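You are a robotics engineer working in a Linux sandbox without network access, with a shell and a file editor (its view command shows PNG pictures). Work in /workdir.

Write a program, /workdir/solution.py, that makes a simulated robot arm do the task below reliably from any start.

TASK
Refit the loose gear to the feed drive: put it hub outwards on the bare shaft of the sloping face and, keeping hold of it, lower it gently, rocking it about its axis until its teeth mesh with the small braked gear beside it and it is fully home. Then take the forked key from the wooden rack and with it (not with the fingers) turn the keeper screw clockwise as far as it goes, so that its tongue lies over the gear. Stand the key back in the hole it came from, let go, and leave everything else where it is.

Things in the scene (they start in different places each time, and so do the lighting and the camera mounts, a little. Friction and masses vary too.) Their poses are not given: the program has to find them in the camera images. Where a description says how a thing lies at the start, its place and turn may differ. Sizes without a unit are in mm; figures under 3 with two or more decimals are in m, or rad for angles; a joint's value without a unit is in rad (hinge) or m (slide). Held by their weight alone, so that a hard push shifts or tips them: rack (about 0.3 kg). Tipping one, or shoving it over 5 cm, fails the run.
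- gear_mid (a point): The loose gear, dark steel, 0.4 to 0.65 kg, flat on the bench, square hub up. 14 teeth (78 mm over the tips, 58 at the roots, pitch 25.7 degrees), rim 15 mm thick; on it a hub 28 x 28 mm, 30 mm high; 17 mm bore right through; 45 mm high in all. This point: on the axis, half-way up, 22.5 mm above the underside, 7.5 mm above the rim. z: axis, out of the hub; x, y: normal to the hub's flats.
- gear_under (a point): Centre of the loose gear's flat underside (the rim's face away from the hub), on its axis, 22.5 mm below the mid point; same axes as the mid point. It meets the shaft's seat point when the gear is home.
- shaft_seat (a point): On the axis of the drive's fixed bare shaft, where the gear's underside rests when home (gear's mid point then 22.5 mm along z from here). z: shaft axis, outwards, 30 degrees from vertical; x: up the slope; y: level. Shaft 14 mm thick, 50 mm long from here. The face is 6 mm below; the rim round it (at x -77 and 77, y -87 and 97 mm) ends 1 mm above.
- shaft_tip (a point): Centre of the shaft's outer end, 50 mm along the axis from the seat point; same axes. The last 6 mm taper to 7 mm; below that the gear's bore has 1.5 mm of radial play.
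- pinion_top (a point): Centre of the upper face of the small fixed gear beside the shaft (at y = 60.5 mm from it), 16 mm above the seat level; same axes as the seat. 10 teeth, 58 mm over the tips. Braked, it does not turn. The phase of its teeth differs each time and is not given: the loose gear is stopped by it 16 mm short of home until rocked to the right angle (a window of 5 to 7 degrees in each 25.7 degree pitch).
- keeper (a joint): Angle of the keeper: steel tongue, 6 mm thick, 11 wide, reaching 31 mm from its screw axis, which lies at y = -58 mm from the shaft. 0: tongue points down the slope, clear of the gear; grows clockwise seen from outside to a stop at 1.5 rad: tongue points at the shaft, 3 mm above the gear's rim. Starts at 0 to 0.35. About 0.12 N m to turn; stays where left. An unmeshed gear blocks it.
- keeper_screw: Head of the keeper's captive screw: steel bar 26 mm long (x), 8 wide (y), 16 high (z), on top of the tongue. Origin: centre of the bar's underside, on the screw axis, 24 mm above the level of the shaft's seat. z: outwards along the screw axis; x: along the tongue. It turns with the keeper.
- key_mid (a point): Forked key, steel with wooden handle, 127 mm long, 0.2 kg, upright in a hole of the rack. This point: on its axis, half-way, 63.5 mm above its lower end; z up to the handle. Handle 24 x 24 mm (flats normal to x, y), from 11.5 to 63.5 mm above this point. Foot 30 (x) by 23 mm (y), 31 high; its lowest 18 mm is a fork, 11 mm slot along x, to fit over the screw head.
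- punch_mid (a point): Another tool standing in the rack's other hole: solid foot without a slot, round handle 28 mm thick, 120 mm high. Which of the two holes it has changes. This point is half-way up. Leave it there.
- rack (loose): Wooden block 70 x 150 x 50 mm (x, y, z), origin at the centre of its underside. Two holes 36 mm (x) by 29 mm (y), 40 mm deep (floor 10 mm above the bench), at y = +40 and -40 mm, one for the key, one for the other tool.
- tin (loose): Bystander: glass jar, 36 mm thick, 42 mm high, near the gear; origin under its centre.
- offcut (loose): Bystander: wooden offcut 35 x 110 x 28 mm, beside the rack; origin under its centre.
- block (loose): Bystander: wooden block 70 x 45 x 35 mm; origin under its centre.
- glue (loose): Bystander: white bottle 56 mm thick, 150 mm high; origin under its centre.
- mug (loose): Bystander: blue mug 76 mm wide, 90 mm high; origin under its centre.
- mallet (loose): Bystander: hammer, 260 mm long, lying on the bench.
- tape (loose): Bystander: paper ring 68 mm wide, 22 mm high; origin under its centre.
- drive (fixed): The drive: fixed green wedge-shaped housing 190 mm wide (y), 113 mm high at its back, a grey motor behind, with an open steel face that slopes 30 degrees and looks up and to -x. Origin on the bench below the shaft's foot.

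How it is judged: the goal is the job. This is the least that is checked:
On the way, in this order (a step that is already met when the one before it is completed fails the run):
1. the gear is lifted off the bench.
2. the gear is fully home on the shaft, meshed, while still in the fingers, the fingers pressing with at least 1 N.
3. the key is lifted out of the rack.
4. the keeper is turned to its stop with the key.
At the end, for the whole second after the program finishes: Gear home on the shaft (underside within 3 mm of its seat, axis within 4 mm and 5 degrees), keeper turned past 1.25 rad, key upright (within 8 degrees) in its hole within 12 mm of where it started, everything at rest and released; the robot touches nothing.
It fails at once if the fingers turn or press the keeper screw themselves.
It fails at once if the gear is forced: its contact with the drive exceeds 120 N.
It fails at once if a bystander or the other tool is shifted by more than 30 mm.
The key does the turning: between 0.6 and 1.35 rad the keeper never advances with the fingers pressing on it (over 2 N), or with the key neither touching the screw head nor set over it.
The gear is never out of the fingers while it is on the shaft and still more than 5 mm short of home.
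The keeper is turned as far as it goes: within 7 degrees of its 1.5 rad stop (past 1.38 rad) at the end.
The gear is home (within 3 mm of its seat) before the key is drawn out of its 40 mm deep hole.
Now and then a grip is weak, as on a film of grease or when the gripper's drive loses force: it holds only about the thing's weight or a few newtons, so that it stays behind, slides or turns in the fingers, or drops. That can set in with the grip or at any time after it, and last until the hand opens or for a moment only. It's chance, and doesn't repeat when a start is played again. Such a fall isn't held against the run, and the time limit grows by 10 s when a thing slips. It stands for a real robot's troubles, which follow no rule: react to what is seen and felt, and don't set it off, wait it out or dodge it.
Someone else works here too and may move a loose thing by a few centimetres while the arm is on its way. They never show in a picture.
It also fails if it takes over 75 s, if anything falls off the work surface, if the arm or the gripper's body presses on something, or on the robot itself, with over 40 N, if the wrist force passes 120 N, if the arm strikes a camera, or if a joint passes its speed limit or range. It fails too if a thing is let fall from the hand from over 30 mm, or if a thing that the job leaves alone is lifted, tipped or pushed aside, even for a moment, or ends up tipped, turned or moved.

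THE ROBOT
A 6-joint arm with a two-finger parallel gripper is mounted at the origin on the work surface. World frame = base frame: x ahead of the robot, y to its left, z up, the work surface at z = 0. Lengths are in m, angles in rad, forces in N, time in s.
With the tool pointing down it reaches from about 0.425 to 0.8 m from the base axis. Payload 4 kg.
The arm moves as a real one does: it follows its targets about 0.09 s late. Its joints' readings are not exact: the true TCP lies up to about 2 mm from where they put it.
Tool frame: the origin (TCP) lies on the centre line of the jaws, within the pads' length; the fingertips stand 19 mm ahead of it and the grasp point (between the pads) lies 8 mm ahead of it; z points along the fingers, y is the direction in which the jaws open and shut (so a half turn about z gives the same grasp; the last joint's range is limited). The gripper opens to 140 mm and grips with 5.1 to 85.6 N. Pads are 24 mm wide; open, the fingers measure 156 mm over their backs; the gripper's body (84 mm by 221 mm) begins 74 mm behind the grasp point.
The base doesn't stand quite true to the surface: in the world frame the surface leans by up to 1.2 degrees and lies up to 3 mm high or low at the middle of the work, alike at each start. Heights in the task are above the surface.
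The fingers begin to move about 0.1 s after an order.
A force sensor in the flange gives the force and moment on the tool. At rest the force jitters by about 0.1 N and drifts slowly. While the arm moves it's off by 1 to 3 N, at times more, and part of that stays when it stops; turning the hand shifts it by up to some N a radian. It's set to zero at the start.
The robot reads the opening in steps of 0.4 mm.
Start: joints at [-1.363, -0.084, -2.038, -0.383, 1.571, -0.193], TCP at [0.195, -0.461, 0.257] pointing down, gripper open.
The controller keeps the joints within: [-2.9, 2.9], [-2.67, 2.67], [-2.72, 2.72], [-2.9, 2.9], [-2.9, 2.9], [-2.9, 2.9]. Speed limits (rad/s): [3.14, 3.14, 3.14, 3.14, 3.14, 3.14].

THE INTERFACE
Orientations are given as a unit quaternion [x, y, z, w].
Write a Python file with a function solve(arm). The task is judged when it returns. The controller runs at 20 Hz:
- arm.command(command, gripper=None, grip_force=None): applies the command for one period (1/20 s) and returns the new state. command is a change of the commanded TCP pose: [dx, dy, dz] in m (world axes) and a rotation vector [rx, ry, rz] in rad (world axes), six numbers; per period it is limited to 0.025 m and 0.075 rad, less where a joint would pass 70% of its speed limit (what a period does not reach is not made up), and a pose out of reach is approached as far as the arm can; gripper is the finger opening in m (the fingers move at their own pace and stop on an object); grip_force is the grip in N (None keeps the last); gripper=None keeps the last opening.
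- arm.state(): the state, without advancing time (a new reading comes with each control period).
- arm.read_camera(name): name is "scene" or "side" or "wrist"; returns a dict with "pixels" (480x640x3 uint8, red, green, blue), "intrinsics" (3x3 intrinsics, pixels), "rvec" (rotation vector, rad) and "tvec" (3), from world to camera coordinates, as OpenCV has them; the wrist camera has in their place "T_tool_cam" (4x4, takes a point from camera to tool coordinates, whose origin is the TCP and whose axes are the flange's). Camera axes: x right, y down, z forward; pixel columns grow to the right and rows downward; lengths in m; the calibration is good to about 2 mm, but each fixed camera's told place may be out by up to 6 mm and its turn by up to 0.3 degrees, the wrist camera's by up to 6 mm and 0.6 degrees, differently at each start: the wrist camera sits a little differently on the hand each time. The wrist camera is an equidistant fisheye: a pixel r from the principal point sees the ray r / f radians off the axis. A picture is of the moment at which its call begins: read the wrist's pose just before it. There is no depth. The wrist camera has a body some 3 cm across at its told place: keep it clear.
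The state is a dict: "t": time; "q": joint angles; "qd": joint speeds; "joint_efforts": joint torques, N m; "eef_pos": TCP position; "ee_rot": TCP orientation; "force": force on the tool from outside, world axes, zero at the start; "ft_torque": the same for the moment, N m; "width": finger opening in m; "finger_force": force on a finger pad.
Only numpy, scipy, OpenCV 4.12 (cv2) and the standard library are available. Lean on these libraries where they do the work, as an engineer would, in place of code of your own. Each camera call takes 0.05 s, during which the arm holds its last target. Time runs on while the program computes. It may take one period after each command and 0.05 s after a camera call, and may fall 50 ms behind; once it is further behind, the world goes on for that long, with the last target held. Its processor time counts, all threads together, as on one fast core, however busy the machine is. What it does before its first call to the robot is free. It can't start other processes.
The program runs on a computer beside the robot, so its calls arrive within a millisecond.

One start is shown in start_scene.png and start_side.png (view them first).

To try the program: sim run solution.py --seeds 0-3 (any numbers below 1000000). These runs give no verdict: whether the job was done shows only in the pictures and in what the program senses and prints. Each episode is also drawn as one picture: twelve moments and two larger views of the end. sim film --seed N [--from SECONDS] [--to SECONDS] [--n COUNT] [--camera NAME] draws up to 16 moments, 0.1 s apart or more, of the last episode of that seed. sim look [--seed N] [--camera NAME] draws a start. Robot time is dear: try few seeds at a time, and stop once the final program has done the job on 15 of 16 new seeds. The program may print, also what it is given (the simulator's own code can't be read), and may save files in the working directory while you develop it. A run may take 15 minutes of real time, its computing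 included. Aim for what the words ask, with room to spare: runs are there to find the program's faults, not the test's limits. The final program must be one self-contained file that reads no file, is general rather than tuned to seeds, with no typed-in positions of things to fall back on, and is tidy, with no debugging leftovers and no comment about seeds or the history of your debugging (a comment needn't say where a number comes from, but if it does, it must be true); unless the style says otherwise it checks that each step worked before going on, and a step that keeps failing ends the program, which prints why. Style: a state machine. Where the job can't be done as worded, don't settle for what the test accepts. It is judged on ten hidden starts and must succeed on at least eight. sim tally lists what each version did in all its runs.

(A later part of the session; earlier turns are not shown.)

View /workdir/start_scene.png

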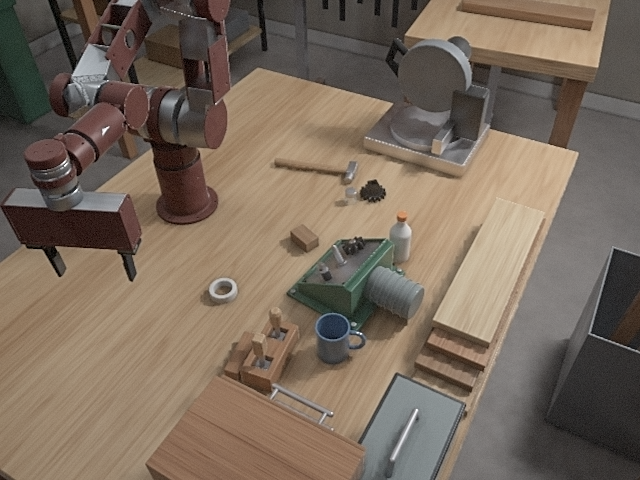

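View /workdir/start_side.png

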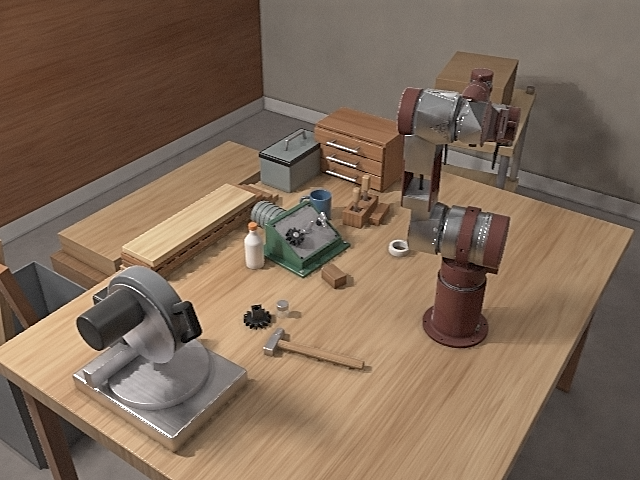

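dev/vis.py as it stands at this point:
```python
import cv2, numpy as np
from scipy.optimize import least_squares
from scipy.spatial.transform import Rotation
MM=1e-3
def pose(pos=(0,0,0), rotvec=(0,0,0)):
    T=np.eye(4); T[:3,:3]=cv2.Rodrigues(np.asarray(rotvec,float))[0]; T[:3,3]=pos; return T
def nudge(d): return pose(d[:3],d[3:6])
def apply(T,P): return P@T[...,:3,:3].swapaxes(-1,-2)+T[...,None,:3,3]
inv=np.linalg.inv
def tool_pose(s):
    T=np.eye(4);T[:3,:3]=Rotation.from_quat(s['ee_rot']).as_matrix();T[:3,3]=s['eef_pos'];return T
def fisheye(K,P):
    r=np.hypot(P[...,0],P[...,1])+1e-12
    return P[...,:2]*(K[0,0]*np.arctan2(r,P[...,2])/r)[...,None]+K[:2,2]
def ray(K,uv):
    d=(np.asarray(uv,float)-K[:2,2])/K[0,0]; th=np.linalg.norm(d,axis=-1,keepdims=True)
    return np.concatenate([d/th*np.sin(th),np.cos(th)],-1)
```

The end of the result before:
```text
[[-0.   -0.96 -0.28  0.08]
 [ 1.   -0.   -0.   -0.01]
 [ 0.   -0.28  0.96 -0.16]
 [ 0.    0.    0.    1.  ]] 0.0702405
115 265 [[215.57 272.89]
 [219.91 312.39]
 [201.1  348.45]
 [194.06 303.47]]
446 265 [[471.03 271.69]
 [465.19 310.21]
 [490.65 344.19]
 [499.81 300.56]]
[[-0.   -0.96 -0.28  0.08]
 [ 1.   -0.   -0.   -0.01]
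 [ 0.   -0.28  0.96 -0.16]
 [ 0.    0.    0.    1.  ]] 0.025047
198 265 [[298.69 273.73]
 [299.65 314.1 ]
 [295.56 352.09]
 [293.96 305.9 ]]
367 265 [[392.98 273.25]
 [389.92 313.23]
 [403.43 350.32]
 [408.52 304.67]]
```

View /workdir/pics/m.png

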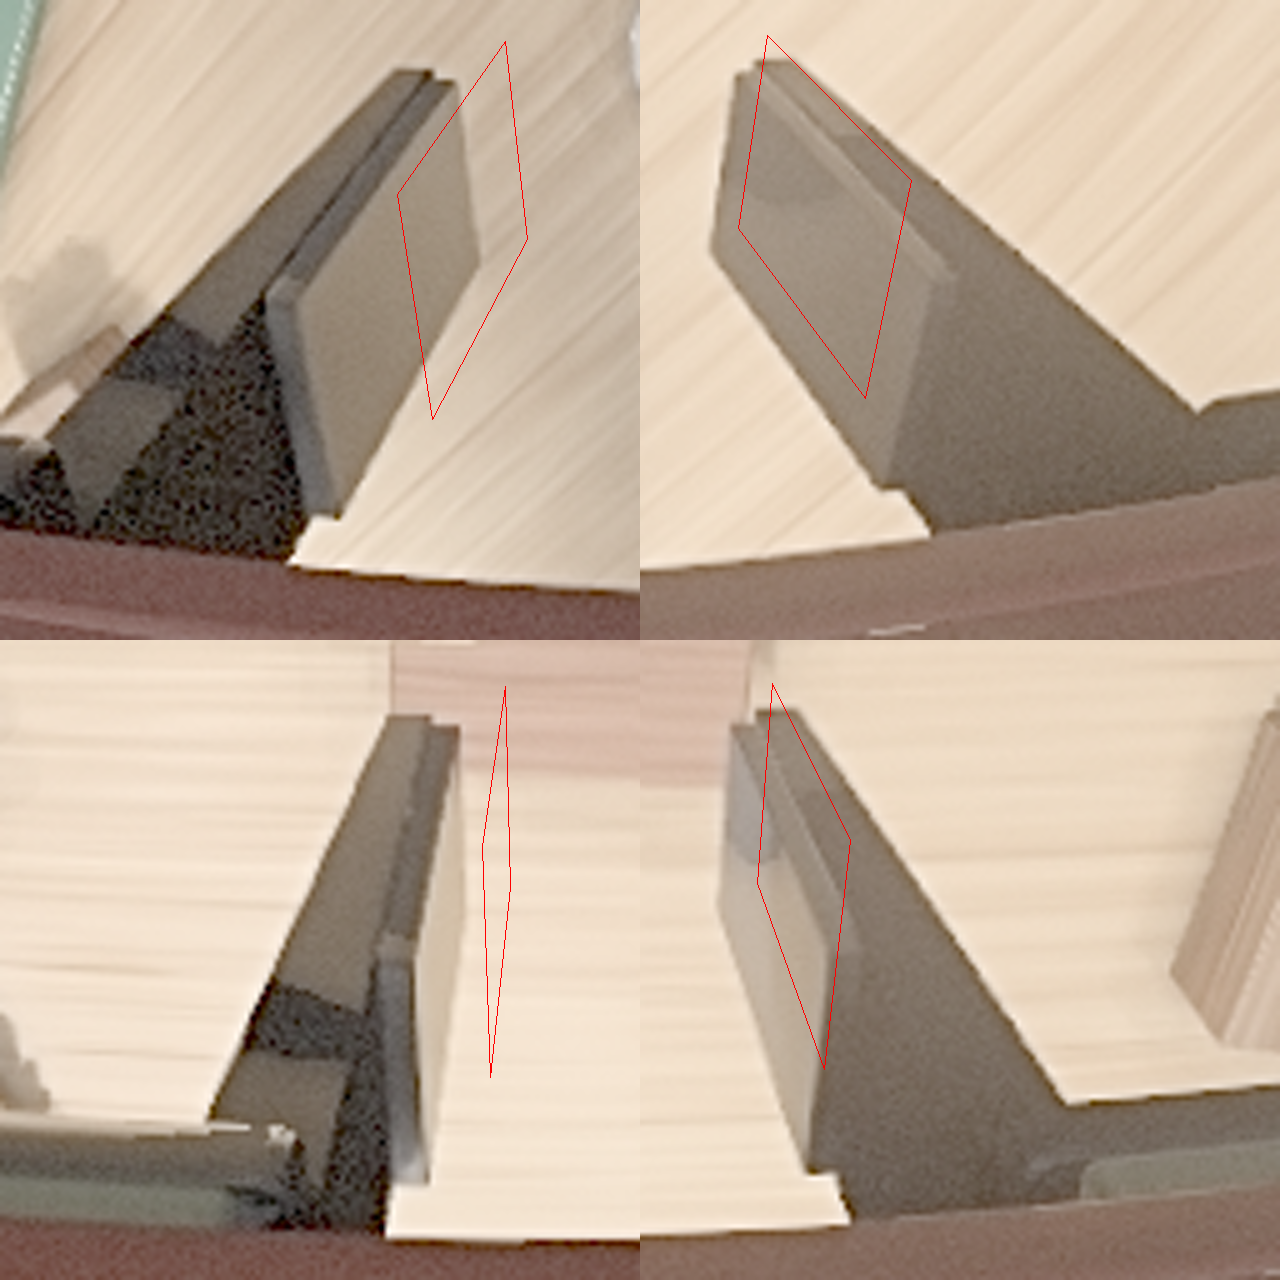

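```bash
cd /workdir; cat > dev/f2.py <<'E'
import sys; sys.path.insert(0,'dev')
from vis import *; import pickle
np.set_printoptions(precision=2,suppress=True,linewidth=200)
log,pics=pickle.load(open('data/p1.pkl','rb'))
W=[(s,c) for n,s,c in pics if n=='wrist'];K=W[0][1]['intrinsics'];X=W[0][1]['T_tool_cam']
obs=[(1,-1,115,[(457,82),(480,262),(338,516),(295,305),(397,70),(432,70),(48,442)]),(1,1,446,[(97,75),(71,250),(240,487),(287,280),(146,60),(116,61),(557,410)]),
(10,-1,198,[(460,87),(465,265),(428,542),(415,320),(388,75),(430,75),(207,478)]),(10,1,367,[(90,85),(77,265),(168,530),(187,315),(157,69),(116,70),(425,465)])]
def res(x):
    T=inv(X@nudge(x[:6]));g=x[6:];r=[]
    for i,sg,x0,uv in obs:
        P=np.array([[g[0],g[9],g[1]],[-g[0],g[9],g[1]],[-g[0],g[9],g[2]],[g[0],g[9],g[2]],[g[3],g[4],19],[g[3],g[5],19],[g[6],g[7],g[8]]])*MM
        P[:,1]=sg*(P[:,1]+W[i][0]['width']/2)
        r.append((fisheye(K,apply(T,P))-(np.array(uv)/5+[x0-.5,264.5])).ravel())
    return np.r_[np.concatenate(r),x[:3]/.004*.3,x[3:6]/.006*.3,(g[3]-12)*1]
r=least_squares(res,np.r_[np.zeros(6),11,18,-35,12,8,3,12,15,-50,0],x_scale='jac');print(r.x[:6]*1000,r.x[6:],r.fun)
E
python3 dev/f2.py
cat > dev/rect2.py <<'E'
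import sys; sys.path.insert(0,'dev')
from vis import *; import pickle
np.set_printoptions(precision=2,suppress=True,linewidth=200)
log,pics=pickle.load(open('data/p1.pkl','rb'))
W=[(s,c) for n,s,c in pics if n=='wrist']
out=[]
for i in (5,6,7,8):
    x0,y0={5:(190,0),6:(210,100),7:(210,100),8:(240,40)}[i]
    z=cv2.resize(W[i][1]['pixels'][y0:y0+280,x0:x0+280,::-1],None,fx=2.5,fy=2.5,interpolation=cv2.INTER_CUBIC);out.append(z)
cv2.imwrite('pics/m.png',np.vstack([np.hstack(out[:2]),np.hstack(out[2:])]))
E
python3 dev/rect2.py
```

View /workdir/pics/m.png

```text
[ 4.3  -1.16  1.02  6.11  3.17  2.92] [ 10.81  17.07 -32.46  11.44   7.34   3.11  12.16  11.59 -58.12  -0.11] [ 0.    0.08 -0.17 -0.18  0.3  -0.44  0.55 -0.35  0.06 -0.2   0.29 -0.05 -1.3  -0.57 -0.45 -0.36 -0.39 -0.22  0.34  0.4   0.47  0.56  0.68 -0.12 -0.1  -0.08 -1.31 -1.12 -0.16  0.03  0.18  1.06 -0.16
 -0.45 -0.15  0.55  0.4  -0.12 -0.02 -0.09  0.31  1.51  0.12 -0.28  0.28  0.11 -0.62 -0.1   0.53 -0.17 -0.13  0.2   0.33  0.15  0.09  0.01  0.32 -0.09  0.08  0.31  0.16  0.15 -0.56]
```

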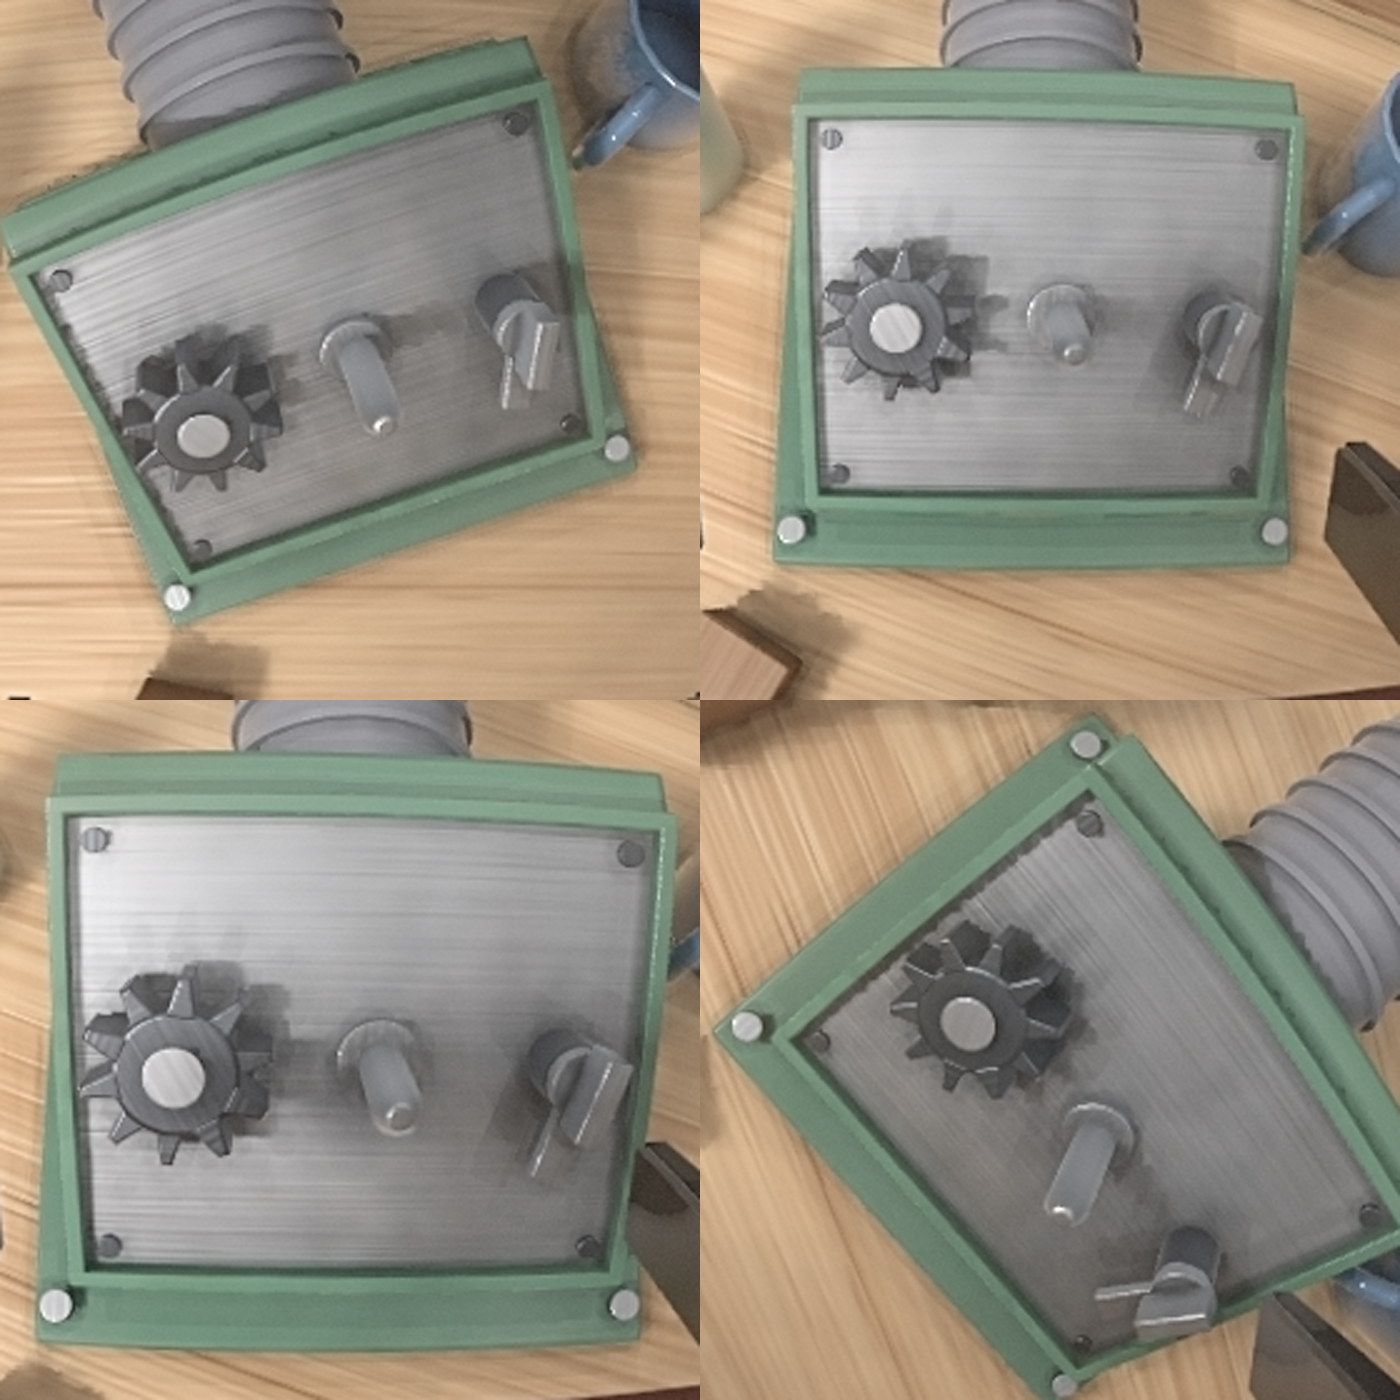

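```bash
cd /workdir; cat > dev/f3.py <<'E'
import sys; sys.path.insert(0,'dev')
from vis import *; import pickle
np.set_printoptions(precision=2,suppress=True,linewidth=200)
log,pics=pickle.load(open('data/p1.pkl','rb'))
W=[(s,c) for n,s,c in pics if n=='wrist'];K=W[0][1]['intrinsics'];X=W[0][1]['T_tool_cam']
obs=[(5,(190,0),(0,0),[(61,279),(516,122),(568,423),(201,548),(203,436),(383,428),(177,597),(616,448),(174,626),(638,465)]),
(6,(210,100),(700,0),[(831,138),(1266,149),(1239,475),(840,473),(895,328),(1073,354),(791,530),(1274,531),(773,561),(1290,562)]),
(7,(210,100),(0,700),[(95,839),(631,853),(588,1246),(110,1245),(173,1078),(398,1117),(56,1306),(624,1305),(35,1340),(641,1339)]),
(8,(240,40),(700,700),[(1090,822),(1370,1215),(1082,1343),(820,1041),(969,1023),(1063,1217),(747,1025),(1064,1385),(713,1025)])]
D0=pose([.57,-.06,.07],[0,0,.35])@pose(rotvec=[0,-np.pi/6,0])
def res(x):
    M=X@nudge(x[:6]);D=D0@nudge(x[6:12]);g=x[12:];r=[]
    P=np.array([[g[0],5+g[1],-5],[g[0],5-g[1],-5],[-g[0],5-g[1],-5],[-g[0],5+g[1],-5],[0,60.5,g[2]],[0,0,50],[g[3],5+g[4],g[5]],[g[3],5-g[4],g[5]],[g[6],5+g[7],g[8]],[g[6],5-g[7],g[8]]])*MM
    for i,o,m,uv in obs:
        r.append((fisheye(K,apply(inv(tool_pose(W[i][0])@M)@D,P[:len(uv)]))-((np.array(uv)-m)/2.5+o-.5)).ravel())
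    return np.r_[np.concatenate(r),x[:3]/.004*.3,x[3:6]/.006*.3]
r=least_squares(res,np.r_[np.zeros(12),66,80,18,-100,100,-10,-110,110,-10],x_scale='jac');print(r.x[:6]*1000,r.x[12:],r.fun)
D=D0@nudge(r.x[6:12]);print(D*1000); M=X@nudge(r.x[:6]); L=D@pose(rotvec=[0,np.pi/6,0]);print(L*1000)
g=r.x[12:];print(apply(pose(rotvec=[0,-np.pi/6,0]),np.array([g[3:6],g[6:9]])))
pickle.dump((D,M),open('data/dm.pkl','wb'))
def rect(i,T,half,res):
    a=np.arange(half,-half,-res)*MM; Xg,Yg=np.meshgrid(a,a,indexing='ij')
    uv=fisheye(K,apply(inv(tool_pose(W[i][0])@M)@T,np.stack([Xg,Yg,0*Xg],-1))).astype('f4')
    im=cv2.remap(W[i][1]['pixels'][...,::-1].copy(),uv[...,0],uv[...,1],cv2.INTER_CUBIC)
    for v in range(-(half//10)*10,half,10):
        p=int((half-v)/res); im[p,::4]=(0,0,255); im[::4,p]=(0,0,255)
    return im
o=[rect(7,D@pose([0,.0605,.016]),40,.16),rect(7,D@pose([0,-.058,.024]),40,.16),rect(7,D@pose([0,0,0]),40,.16),
   rect(3,pose([.385,-.375,.015]),50,.2),rect(10,pose([.495,.20,.05]),100,.4),rect(7,D@pose([0,0,.001]),125,.5)]
cv2.imwrite('pics/m.png',np.vstack([np.hstack(o[:3]),np.hstack(o[3:])]))
E
python3 dev/f3.py
```

View /workdir/pics/m.png

```text
[ 4.18 -1.89  0.35  3.44  3.44 -7.76] [  66.25   81.39   18.28  -99.67  105.82  -18.73 -116.4   116.08  -20.48] [-0.33  0.12 -0.82  0.28  0.64  0.11 -0.09 -0.22 -0.01 -0.05  0.74 -0.08  0.07 -0.35  0.27  0.26 -1.16 -0.9  -0.08  0.99 -0.04 -0.24 -0.12 -0.67  0.02  0.13 -0.28 -0.08  0.26 -0.24  0.69 -0.23  0.19
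 -0.06  0.48  0.38 -0.33 -0.07  0.13  0.21 -0.38  0.38 -0.72  0.22 -0.09  0.05 -0.15  0.12  0.18 -0.06  0.69  0.28  0.15 -0.08  0.21  0.27  0.1  -0.26 -0.47 -0.18 -0.2  -0.23  0.11 -0.68  0.34  0.24
  0.52 -0.29 -0.11  0.29 -0.72  0.26  0.36 -0.04  0.16 -0.23 -0.32  0.6   0.31 -0.14  0.03  0.17  0.17 -0.39]
[[ 815.81 -335.02 -471.39  563.62]
 [ 294.02  942.18 -160.77  -86.44]
 [ 498.     -7.44  867.15   77.49]
 [   0.      0.      0.   1000.  ]]
[[ 942.21 -335.02   -0.33  563.62]
 [ 335.01  942.18    7.78  -86.44]
 [  -2.3    -7.44  999.97   77.49]
 [   0.      0.      0.   1000.  ]]
[[-76.95 105.82 -66.05]
 [-90.57 116.08 -75.94]]
Traceback (most recent call last):
  File "/workdir/dev/f3.py", line 28, in <module>
    o=[rect(7,D@pose([0,.0605,.016]),40,.16),rect(7,D@pose([0,-.058,.024]),40,.16),rect(7,D@pose([0,0,0]),40,.16),
       ~~~~^^^^^^^^^^^^^^^^^^^^^^^^^^^^^^^^^
  File "/workdir/dev/f3.py", line 26, in rect
    p=int((half-v)/res); im[p,::4]=(0,0,255); im[::4,p]=(0,0,255)
                         ~~^^^^^^^
IndexError: index 500 is out of bounds for axis 0 with size 500
```

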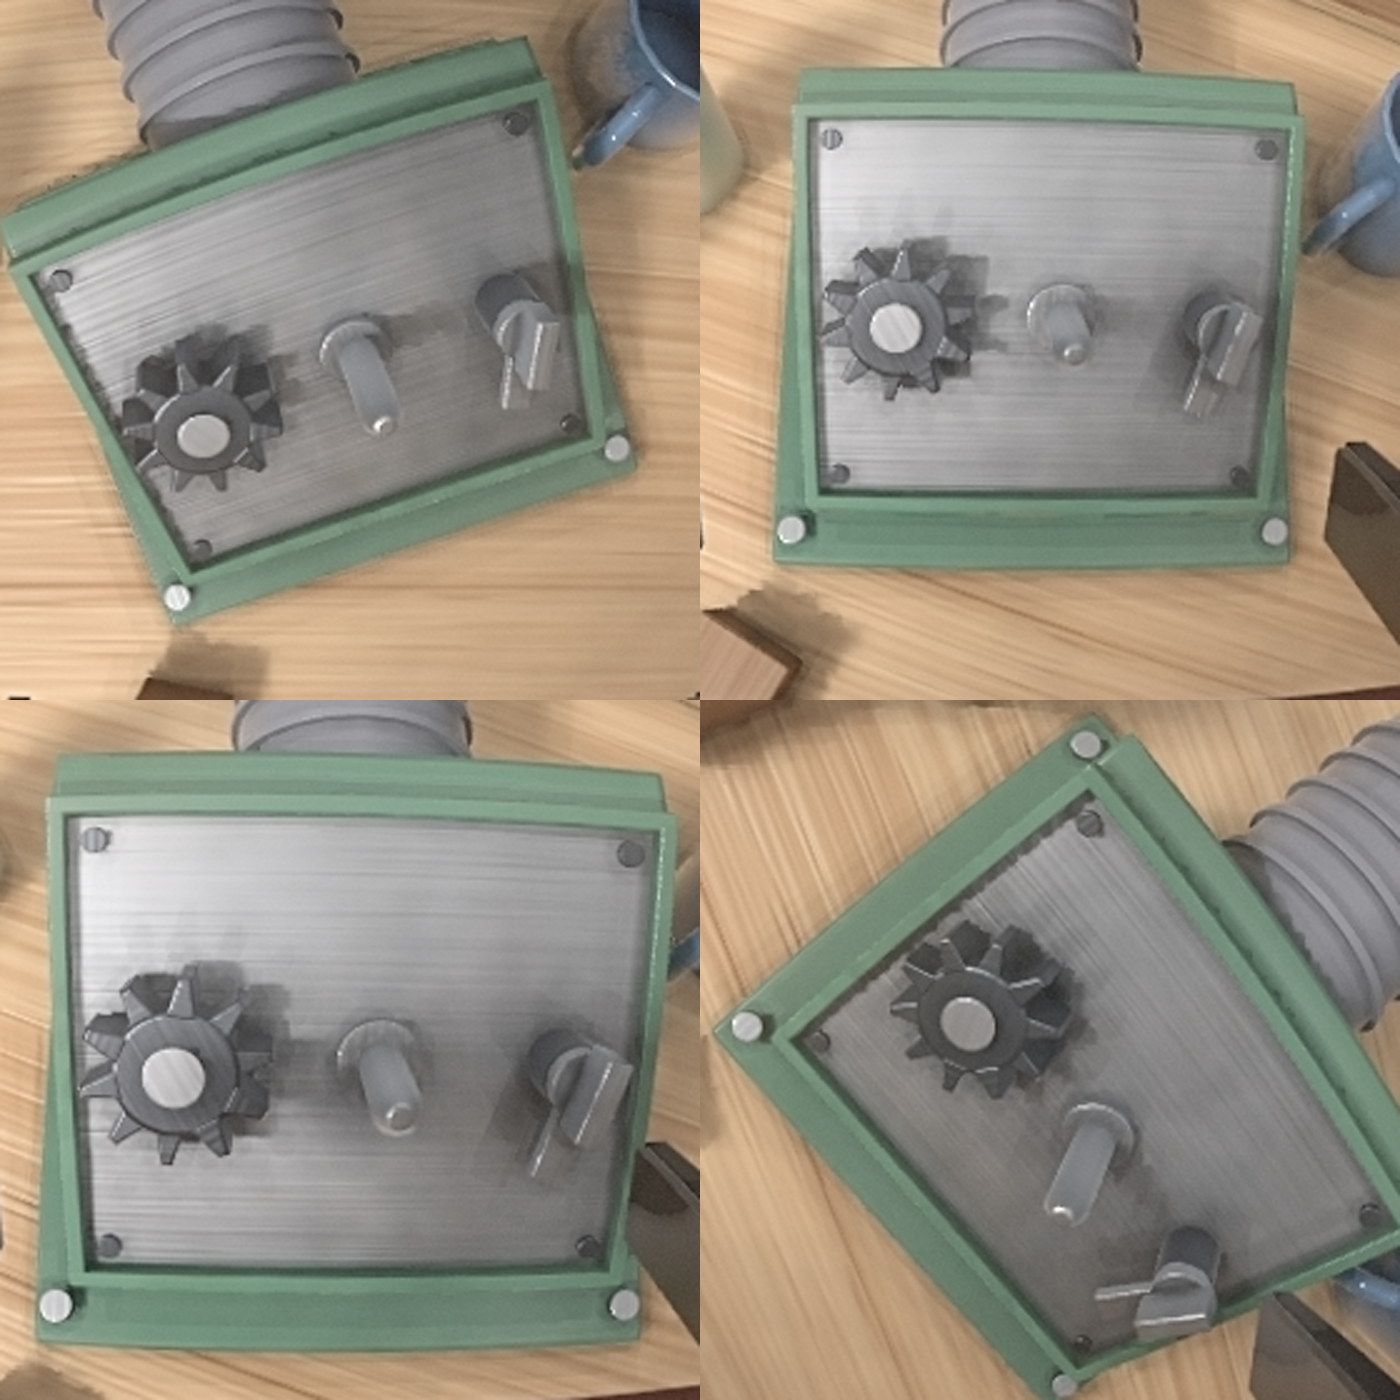

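```bash
cd /workdir; sed -i 's|p=int((half-v)/res);|p=min(499,int((half-v)/res));|' dev/f3.py; python3 dev/f3.py >/dev/null
```

View /workdir/pics/m.png

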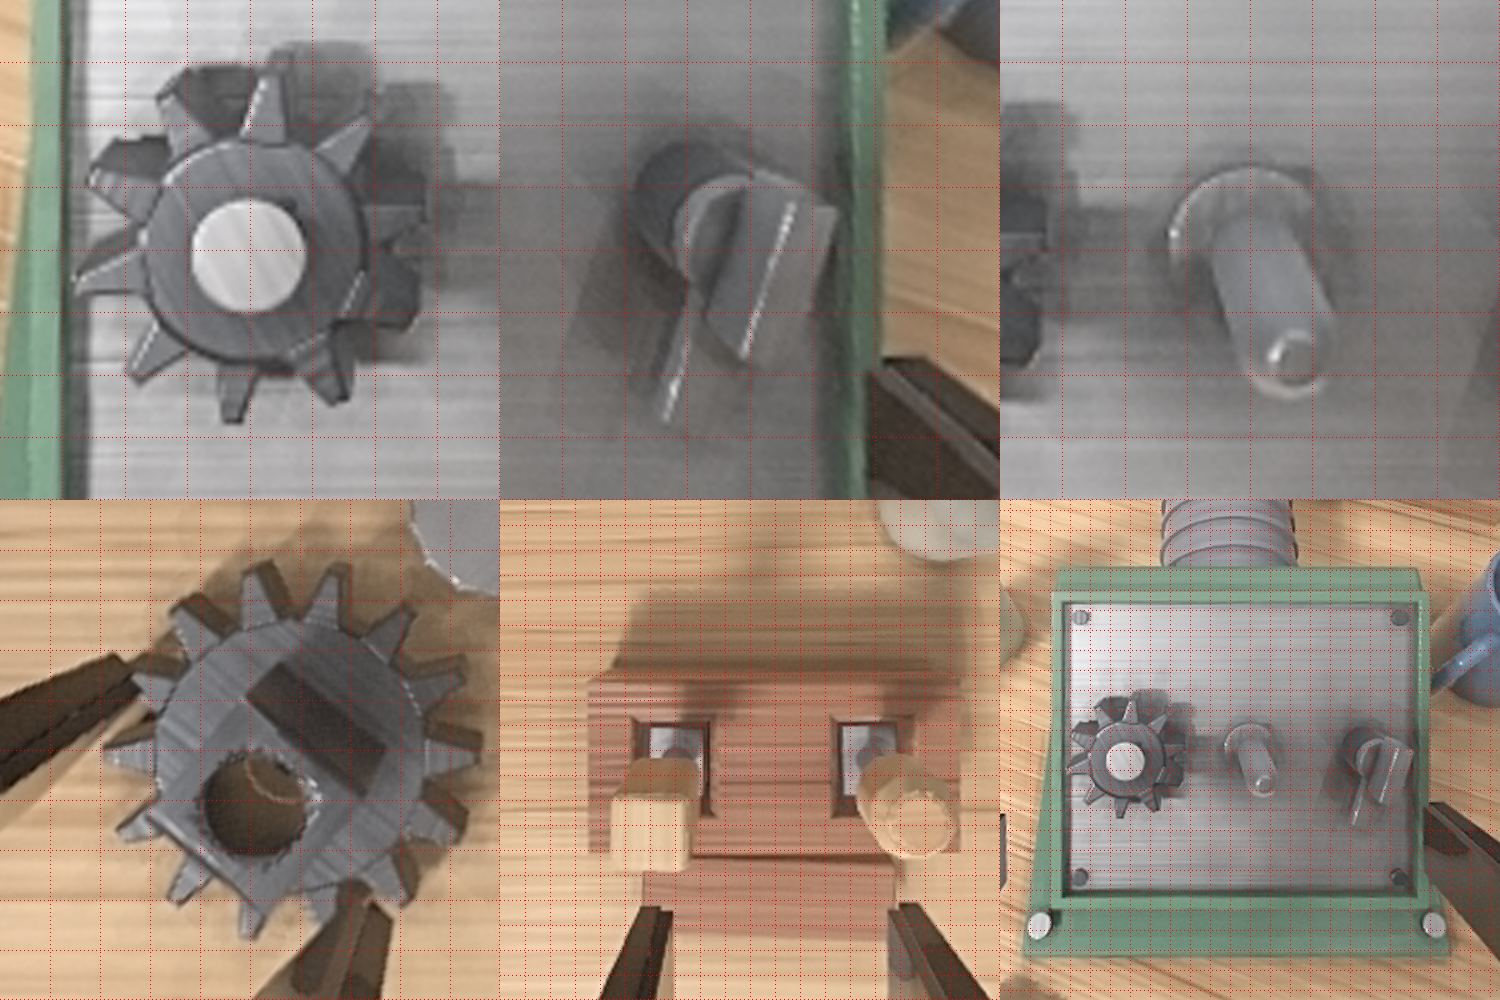

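```bash
cd /workdir; cat > dev/core.py <<'E'
import cv2
import numpy as np
from numpy.linalg import inv, norm
from scipy.ndimage import gaussian_filter1d
from scipy.optimize import least_squares
from scipy.spatial.transform import Rotation

cv2.setNumThreads(1)

MM = 1e-3
DEG = np.pi / 180

# ---------------------------------------------------------------- poses


def pose(pos=(0, 0, 0), rotvec=(0, 0, 0)):
    T = np.eye(4)
    T[:3, :3] = cv2.Rodrigues(np.asarray(rotvec, float))[0]
    T[:3, 3] = pos
    return T


def shift(x=0.0, y=0.0, z=0.0):
    return pose((x, y, z))


def spin(angle):
    return pose(rotvec=(0, 0, angle))


def turn_of(T):
    return Rotation.from_matrix(T[:3, :3]).as_rotvec()


def yaw_of(T):
    return np.arctan2(T[1, 0], T[0, 0])


def tilt_of(T):
    return np.arccos(np.clip(T[2, 2], -1, 1))


def wrap(angle, period=2 * np.pi):
    return (angle + period / 2) % period - period / 2


def apply(T, points):
    return points @ T[:3, :3].T + T[:3, 3]


FLIP = pose(rotvec=(np.pi, 0, 0))
SLOPE = pose(rotvec=(0, -30 * DEG, 0))

# ---------------------------------------------------------------- shapes


class Prism:
    """A convex solid between two counter-clockwise outlines (mm).

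    edges: "outline" (its silhouette), "all" (its creases too) or "none" (it only hides things).
    """

    def __init__(self, outline, z0, z1, edges="outline", top=None, at=np.eye(4)):
        top = outline if top is None else top
        self.edges = edges
        self.low, self.high = (apply(at, np.column_stack([o, np.full(len(o), z)]) * MM)
                               for o, z in ((outline, z0), (top, z1)))
        sides = np.cross(np.roll(self.low, -1, 0) - self.low, self.high - self.low)
        self.sides = sides / norm(sides, axis=1, keepdims=True)
        self.axis = at[:3, 2]

    def planes(self):
        normals = np.vstack([self.sides, self.axis, -self.axis])
        through = np.vstack([self.low, self.high[0], self.low[0]])
        return np.column_stack([normals, -np.sum(normals * through, axis=1)])

    def segments(self):
        """Each edge: its ends, the normals of its two faces, and whether it shows as a crease."""
        crease = self.edges == "all"
        for i, side in enumerate(self.sides):
            j = (i + 1) % len(self.sides)
            yield self.high[i], self.high[j], side, self.axis, crease
            yield self.low[i], self.low[j], side, -self.axis, crease
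            yield self.low[i], self.high[i], side, self.sides[i - 1], crease and len(self.sides) == 4


def rectangle(x0, x1, y0, y1):
    return np.array([(x0, y0), (x1, y0), (x1, y1), (x0, y1)], float)


def centred(x, y):
    return rectangle(-x / 2, x / 2, -y / 2, y / 2)


def circle(radius, x=0.0, y=0.0, n=16):
    a = np.arange(n) * 2 * np.pi / n
    return np.column_stack([x + radius * np.cos(a), y + radius * np.sin(a)])


def teeth(count, root, tip, root_width, tip_width, z0, z1):
    tooth = np.array([(root, -root_width / 2), (tip, -tip_width / 2), (tip, tip_width / 2), (root, root_width / 2)])
    return [Prism(tooth, z0, z1, at=spin(2 * np.pi * k / count)) for k in range(count)]


class Model:
    """Points along the edges of some prisms, and how much each colour channel says about them."""

    def __init__(self, prisms, spacing, channels):
        self.channels = np.float32(channels)
        planes = [p.planes() for p in prisms]
        self.planes = np.vstack(planes)
        self.first_plane = np.cumsum([0] + [len(p) for p in planes[:-1]])
        rows = []
        for prism in prisms:
            for a, b, n1, n2, crease in prism.segments() if prism.edges != "none" else ():
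                n = max(1, round(norm(b - a) / (spacing * MM)))
                rows += [np.r_[a + (b - a) * (k + 0.5) / n, (b - a) / norm(b - a), n1, n2, crease] for k in range(n)]
        rows = np.reshape(rows, (-1, 13))
        self.points, self.tangents, self.face1, self.face2 = np.split(rows[:, :12], 4, axis=1)
        self.crease = rows[:, 12] > 0

    def hides(self, points, eye, margin=-0.2 * MM):
        """Which of the points (in the model's frame) cannot be seen from eye."""
        near = np.float32(points @ self.planes[:, :3].T + self.planes[:, 3] - margin)
        rate = np.float32(self.planes[:, :3] @ eye + self.planes[:, 3] - margin) - near
        crossing = -near / np.where(rate == 0, 1e-9, rate)
        enter = np.maximum.reduceat(np.where(rate < 0, crossing, 0), self.first_plane, axis=1)
        leave = np.minimum.reduceat(np.where(rate < 0, 1, crossing), self.first_plane, axis=1)
        return np.any(enter < leave, axis=1)

    def showing(self, eye):
        """Indices of the edge points that show from eye."""
        sight = eye - self.points
        front1, front2 = (np.sum(sight * n, axis=1) > 0 for n in (self.face1, self.face2))
        index = np.flatnonzero((front1 ^ front2) | (self.crease & front1))
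        return index[~self.hides(self.points[index], eye)]


def gear_model(g=(27.5,38.7,8,3)):
    return Model(teeth(14, g[0]-.5, g[1], g[2], g[3], 0, 15) + [Prism(circle(g[0], n=28), 0, 15), Prism(centred(28, 28), 15, 45, "all")], 3.5, (1, 1, 1))
def drive_model(g=(74,89,66.25,81.4,-4.5,3.8,18.3,9,13,-6)):
    a,b=g[0],g[1]
    rim=[Prism(r,g[9],1) for r in (rectangle(a,80,-90,100),rectangle(-80,-a,-90,100),rectangle(-80,80,-90,5-b),rectangle(-80,80,5+b,100))]
    return Model(rim,8,(0.1,1,.3))


# ---------------------------------------------------------------- pictures

def tool_pose(state):
    return pose(state["eef_pos"], Rotation.from_quat(state["ee_rot"]).as_rotvec())

class View:
    """One picture, as lightness, red-green and green-blue channels, and the camera that took it."""

    def __init__(self, shot, camera, fisheye, blockers=()):
        mixed = cv2.transform(np.float32(shot["pixels"]), np.float32([[1 / 3] * 3, [1, -1, 0], [0, 1, -1]]))
        light, red, yellow = cv2.split(mixed)
        gain = 200 / (light + 25)
        self.image = cv2.merge([light, red * gain, yellow * gain])
        self.K, self.camera, self.fisheye = shot["intrinsics"], camera, fisheye
        self.blockers = list(blockers)

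    def project(self, points):
        """Pixels of points given in the camera's frame."""
        if self.fisheye:
            r = np.hypot(points[..., 0], points[..., 1]) + 1e-9
            scale = np.arctan2(r, points[..., 2]) / r
        else:
            scale = 1 / points[..., 2]
        return points[..., :2] * (self.K[0, 0] * scale)[..., None] + self.K[:2, 2]

    def sample(self, pixels, image=None):
        return cv2.remap(self.image if image is None else image, np.float32(pixels), None, cv2.INTER_LINEAR)

    def edges(self, model, T, blockers=None):
        """The model's visible edge points at world pose T: points, pixels and image normals."""
        to_camera = inv(self.camera) @ T
        index = model.showing(inv(to_camera)[:3, 3])
        for blocker, place in self.blockers if blockers is None else blockers:
            back = inv(place)
            index = index[~blocker.hides(apply(back @ T, model.points[index]), (back @ self.camera)[:3, 3], 1.5 * MM)]
        points = model.points[index]
        pixels = self.project(apply(to_camera, points))
        along = self.project(apply(to_camera, points + MM * model.tangents[index])) - pixels
        length = norm(along, axis=1)
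        keep = np.all((pixels > 6) & (pixels < np.array(self.image.shape[1::-1]) - 6), axis=1) & (length > 0.2)
        return points[keep], pixels[keep], (along[:, ::-1] * (1, -1) / length[:, None])[keep]

    def contrast(self, model, pixels, normals, offsets):
        """Strength of the colour step across each edge point, at the given offsets (pixels)."""
        line = pixels[:, None] + offsets[:, None] * normals[:, None]
        along = (normals[:, ::-1] * (1, -1))[:, None]
        profile = sum(self.sample(line + k * along) for k in (-1, 0, 1)) / 3
        step = offsets[1] - offsets[0]
        slope = gaussian_filter1d(profile, max(0.7 / step, 0.7), axis=1, order=1, mode="nearest") / step
        return norm(slope * model.channels, axis=2)

    def match(self, model, T, reach, blockers=None):
        """Pair the model's edge points with the picture's edges within reach (pixels)."""
        points, pixels, normals = self.edges(model, T, blockers)
        if not len(points):
            return points, normals, np.zeros(0), np.zeros(0)
        offsets = np.linspace(-reach - 1.5, reach + 1.5, 25)
        strength = self.contrast(model, pixels, normals, offsets)
        left, mid, right = strength[:, :-2], strength[:, 1:-1], strength[:, 2:]
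        merit = np.where((mid > left) & (mid >= right), np.sqrt(mid) * np.exp(-(offsets[1:-1] / reach) ** 2), 0)
        pick = np.arange(len(points)), merit.argmax(axis=1)
        left, mid, right = left[pick], mid[pick], right[pick]
        between = np.clip(0.5 * (left - right) / np.minimum(left - 2 * mid + right, -1e-6), -1, 1)
        found = offsets[1:-1][pick[1]] + between * (offsets[1] - offsets[0])
        weight = np.where(merit[pick] > 0, mid ** 2 / (mid ** 2 + 5 ** 2), 0)
        return points, normals, np.sum(pixels * normals, axis=1) + found, weight

    def misfit(self, matches, to_camera, reach):
        """Robustly weighted distances between matched edges and the model at to_camera."""
        points, normals, found, weight = matches
        error = np.sum(self.project(apply(to_camera, points)) * normals, axis=1) - found
        scale = 0.3 * reach
        return weight * np.sign(error) * scale * np.sqrt(np.log1p((error / scale) ** 2))

def nudged(T, d):
    return T @ pose(d[:3], d[3:])

def fit(model, T, views, slack, reaches=(6, 3, 2)):
    """Refine pose T on the views' edges; slack is the expected error of T along and about its axes."""
    slack = np.asarray(slack)
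    x = np.zeros(6)
    back = [inv(v.camera) for v in views]
    for reach in reaches:
        matches = [v.match(model, nudged(T, x * slack), reach) for v in views]

        def residuals(x):
            moved = nudged(T, x * slack)
            return np.concatenate([v.misfit(m, b @ moved, reach) for v, m, b in zip(views, matches, back)] + [x])

        x = least_squares(residuals, x, max_nfev=5).x
    return nudged(T, x * slack)

def draw(view, items, pix, zoom=4, size=None, blockers=None):
    E=[view.edges(m,T,blockers) for m,T in items]; uv=np.vstack([e[1] for e in E])
    c=(uv.min(0)+uv.max(0))/2; h=(uv.max(0)-uv.min(0)).max()/2+8; size=size or 500; z=size/(2*h)
    A=np.array([[z,0,size/2-z*c[0]],[0,z,size/2-z*c[1]]]); im=cv2.warpAffine(pix[...,::-1].copy(),A,(size,size),flags=cv2.INTER_CUBIC)
    for _,u,n in E:
        t=n[:,::-1]*(1,-1); u=u*z+A[:,2]
        for a,b in zip(u-2*t,u+2*t): cv2.line(im,tuple((a*16).astype(int)),tuple((b*16).astype(int)),(0,0,255),1,cv2.LINE_AA,4)
    return im
def mosaic(ims,n,name='pics/m.png'):
    ims=list(ims)
    while len(ims)%n: ims.append(ims[0]*0)
    cv2.imwrite(name,np.vstack([np.hstack(ims[i:i+n]) for i in range(0,len(ims),n)]))
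E
cat > dev/t1.py <<'E'
import sys; sys.path.insert(0,'dev')
from core import *; import pickle,time
np.set_printoptions(precision=2,suppress=True,linewidth=200)
log,pics=pickle.load(open('data/p1.pkl','rb'));D,M=pickle.load(open('data/dm.pkl','rb'))
W=[(s,c) for n,s,c in pics if n=='wrist']
V=[View(c,tool_pose(s)@M,True) for s,c in W]
G=gear_model();DR=drive_model();o=[]
for i in (1,2,3,4,5):
    t=time.time();T=fit(G,pose([.384,-.374,0.003],[0,0,-.68]),[V[i]],[.005,.005,.003,.02,.02,.1],(4,3,2));print(i,T[:3,3]*1000,turn_of(T)/DEG,time.time()-t)
    o.append(draw(V[i],[(G,T)],W[i][1]['pixels']))
for i in (5,6,7,8):
    t=time.time();T=fit(DR,D,[V[i]],[.005,.005,.005,.02,.02,.1]);print(i,T[:3,3]*1000,turn_of(T@inv(SLOPE))/DEG,time.time()-t)
    o.append(draw(V[i],[(DR,T)],W[i][1]['pixels']))
mosaic(o,3)
E
python3 dev/t1.py
```

View /workdir/pics/m.png

```text
1 [ 383.09 -372.92    3.71] [ -0.26  -0.02 -41.85] 0.0292508602142334
2 [ 384.39 -373.03    3.91] [ -0.37   0.46 -39.01] 0.02410411834716797
3 [ 384.38 -375.39    4.84] [ -0.92   0.9  -36.68] 0.025433778762817383
4 [ 384.99 -374.39    2.95] [ -0.06  -0.28 -38.02] 0.02823328971862793
5 [ 385.4  -380.91    1.35] [ -0.09  -0.21 -38.17] 0.032250165939331055
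5 [563.68 -86.85  77.95] [ 0.04  0.41 19.5 ] 0.023732900619506836
6 [562.86 -86.54  76.56] [-0.25 -0.85 19.54] 0.023030519485473633
7 [563.02 -86.21  76.97] [-0.07 -0.82 19.47] 0.0270993709564209
8 [563.79 -86.91  78.23] [ 0.06  0.16 19.66] 0.03330588340759277
```

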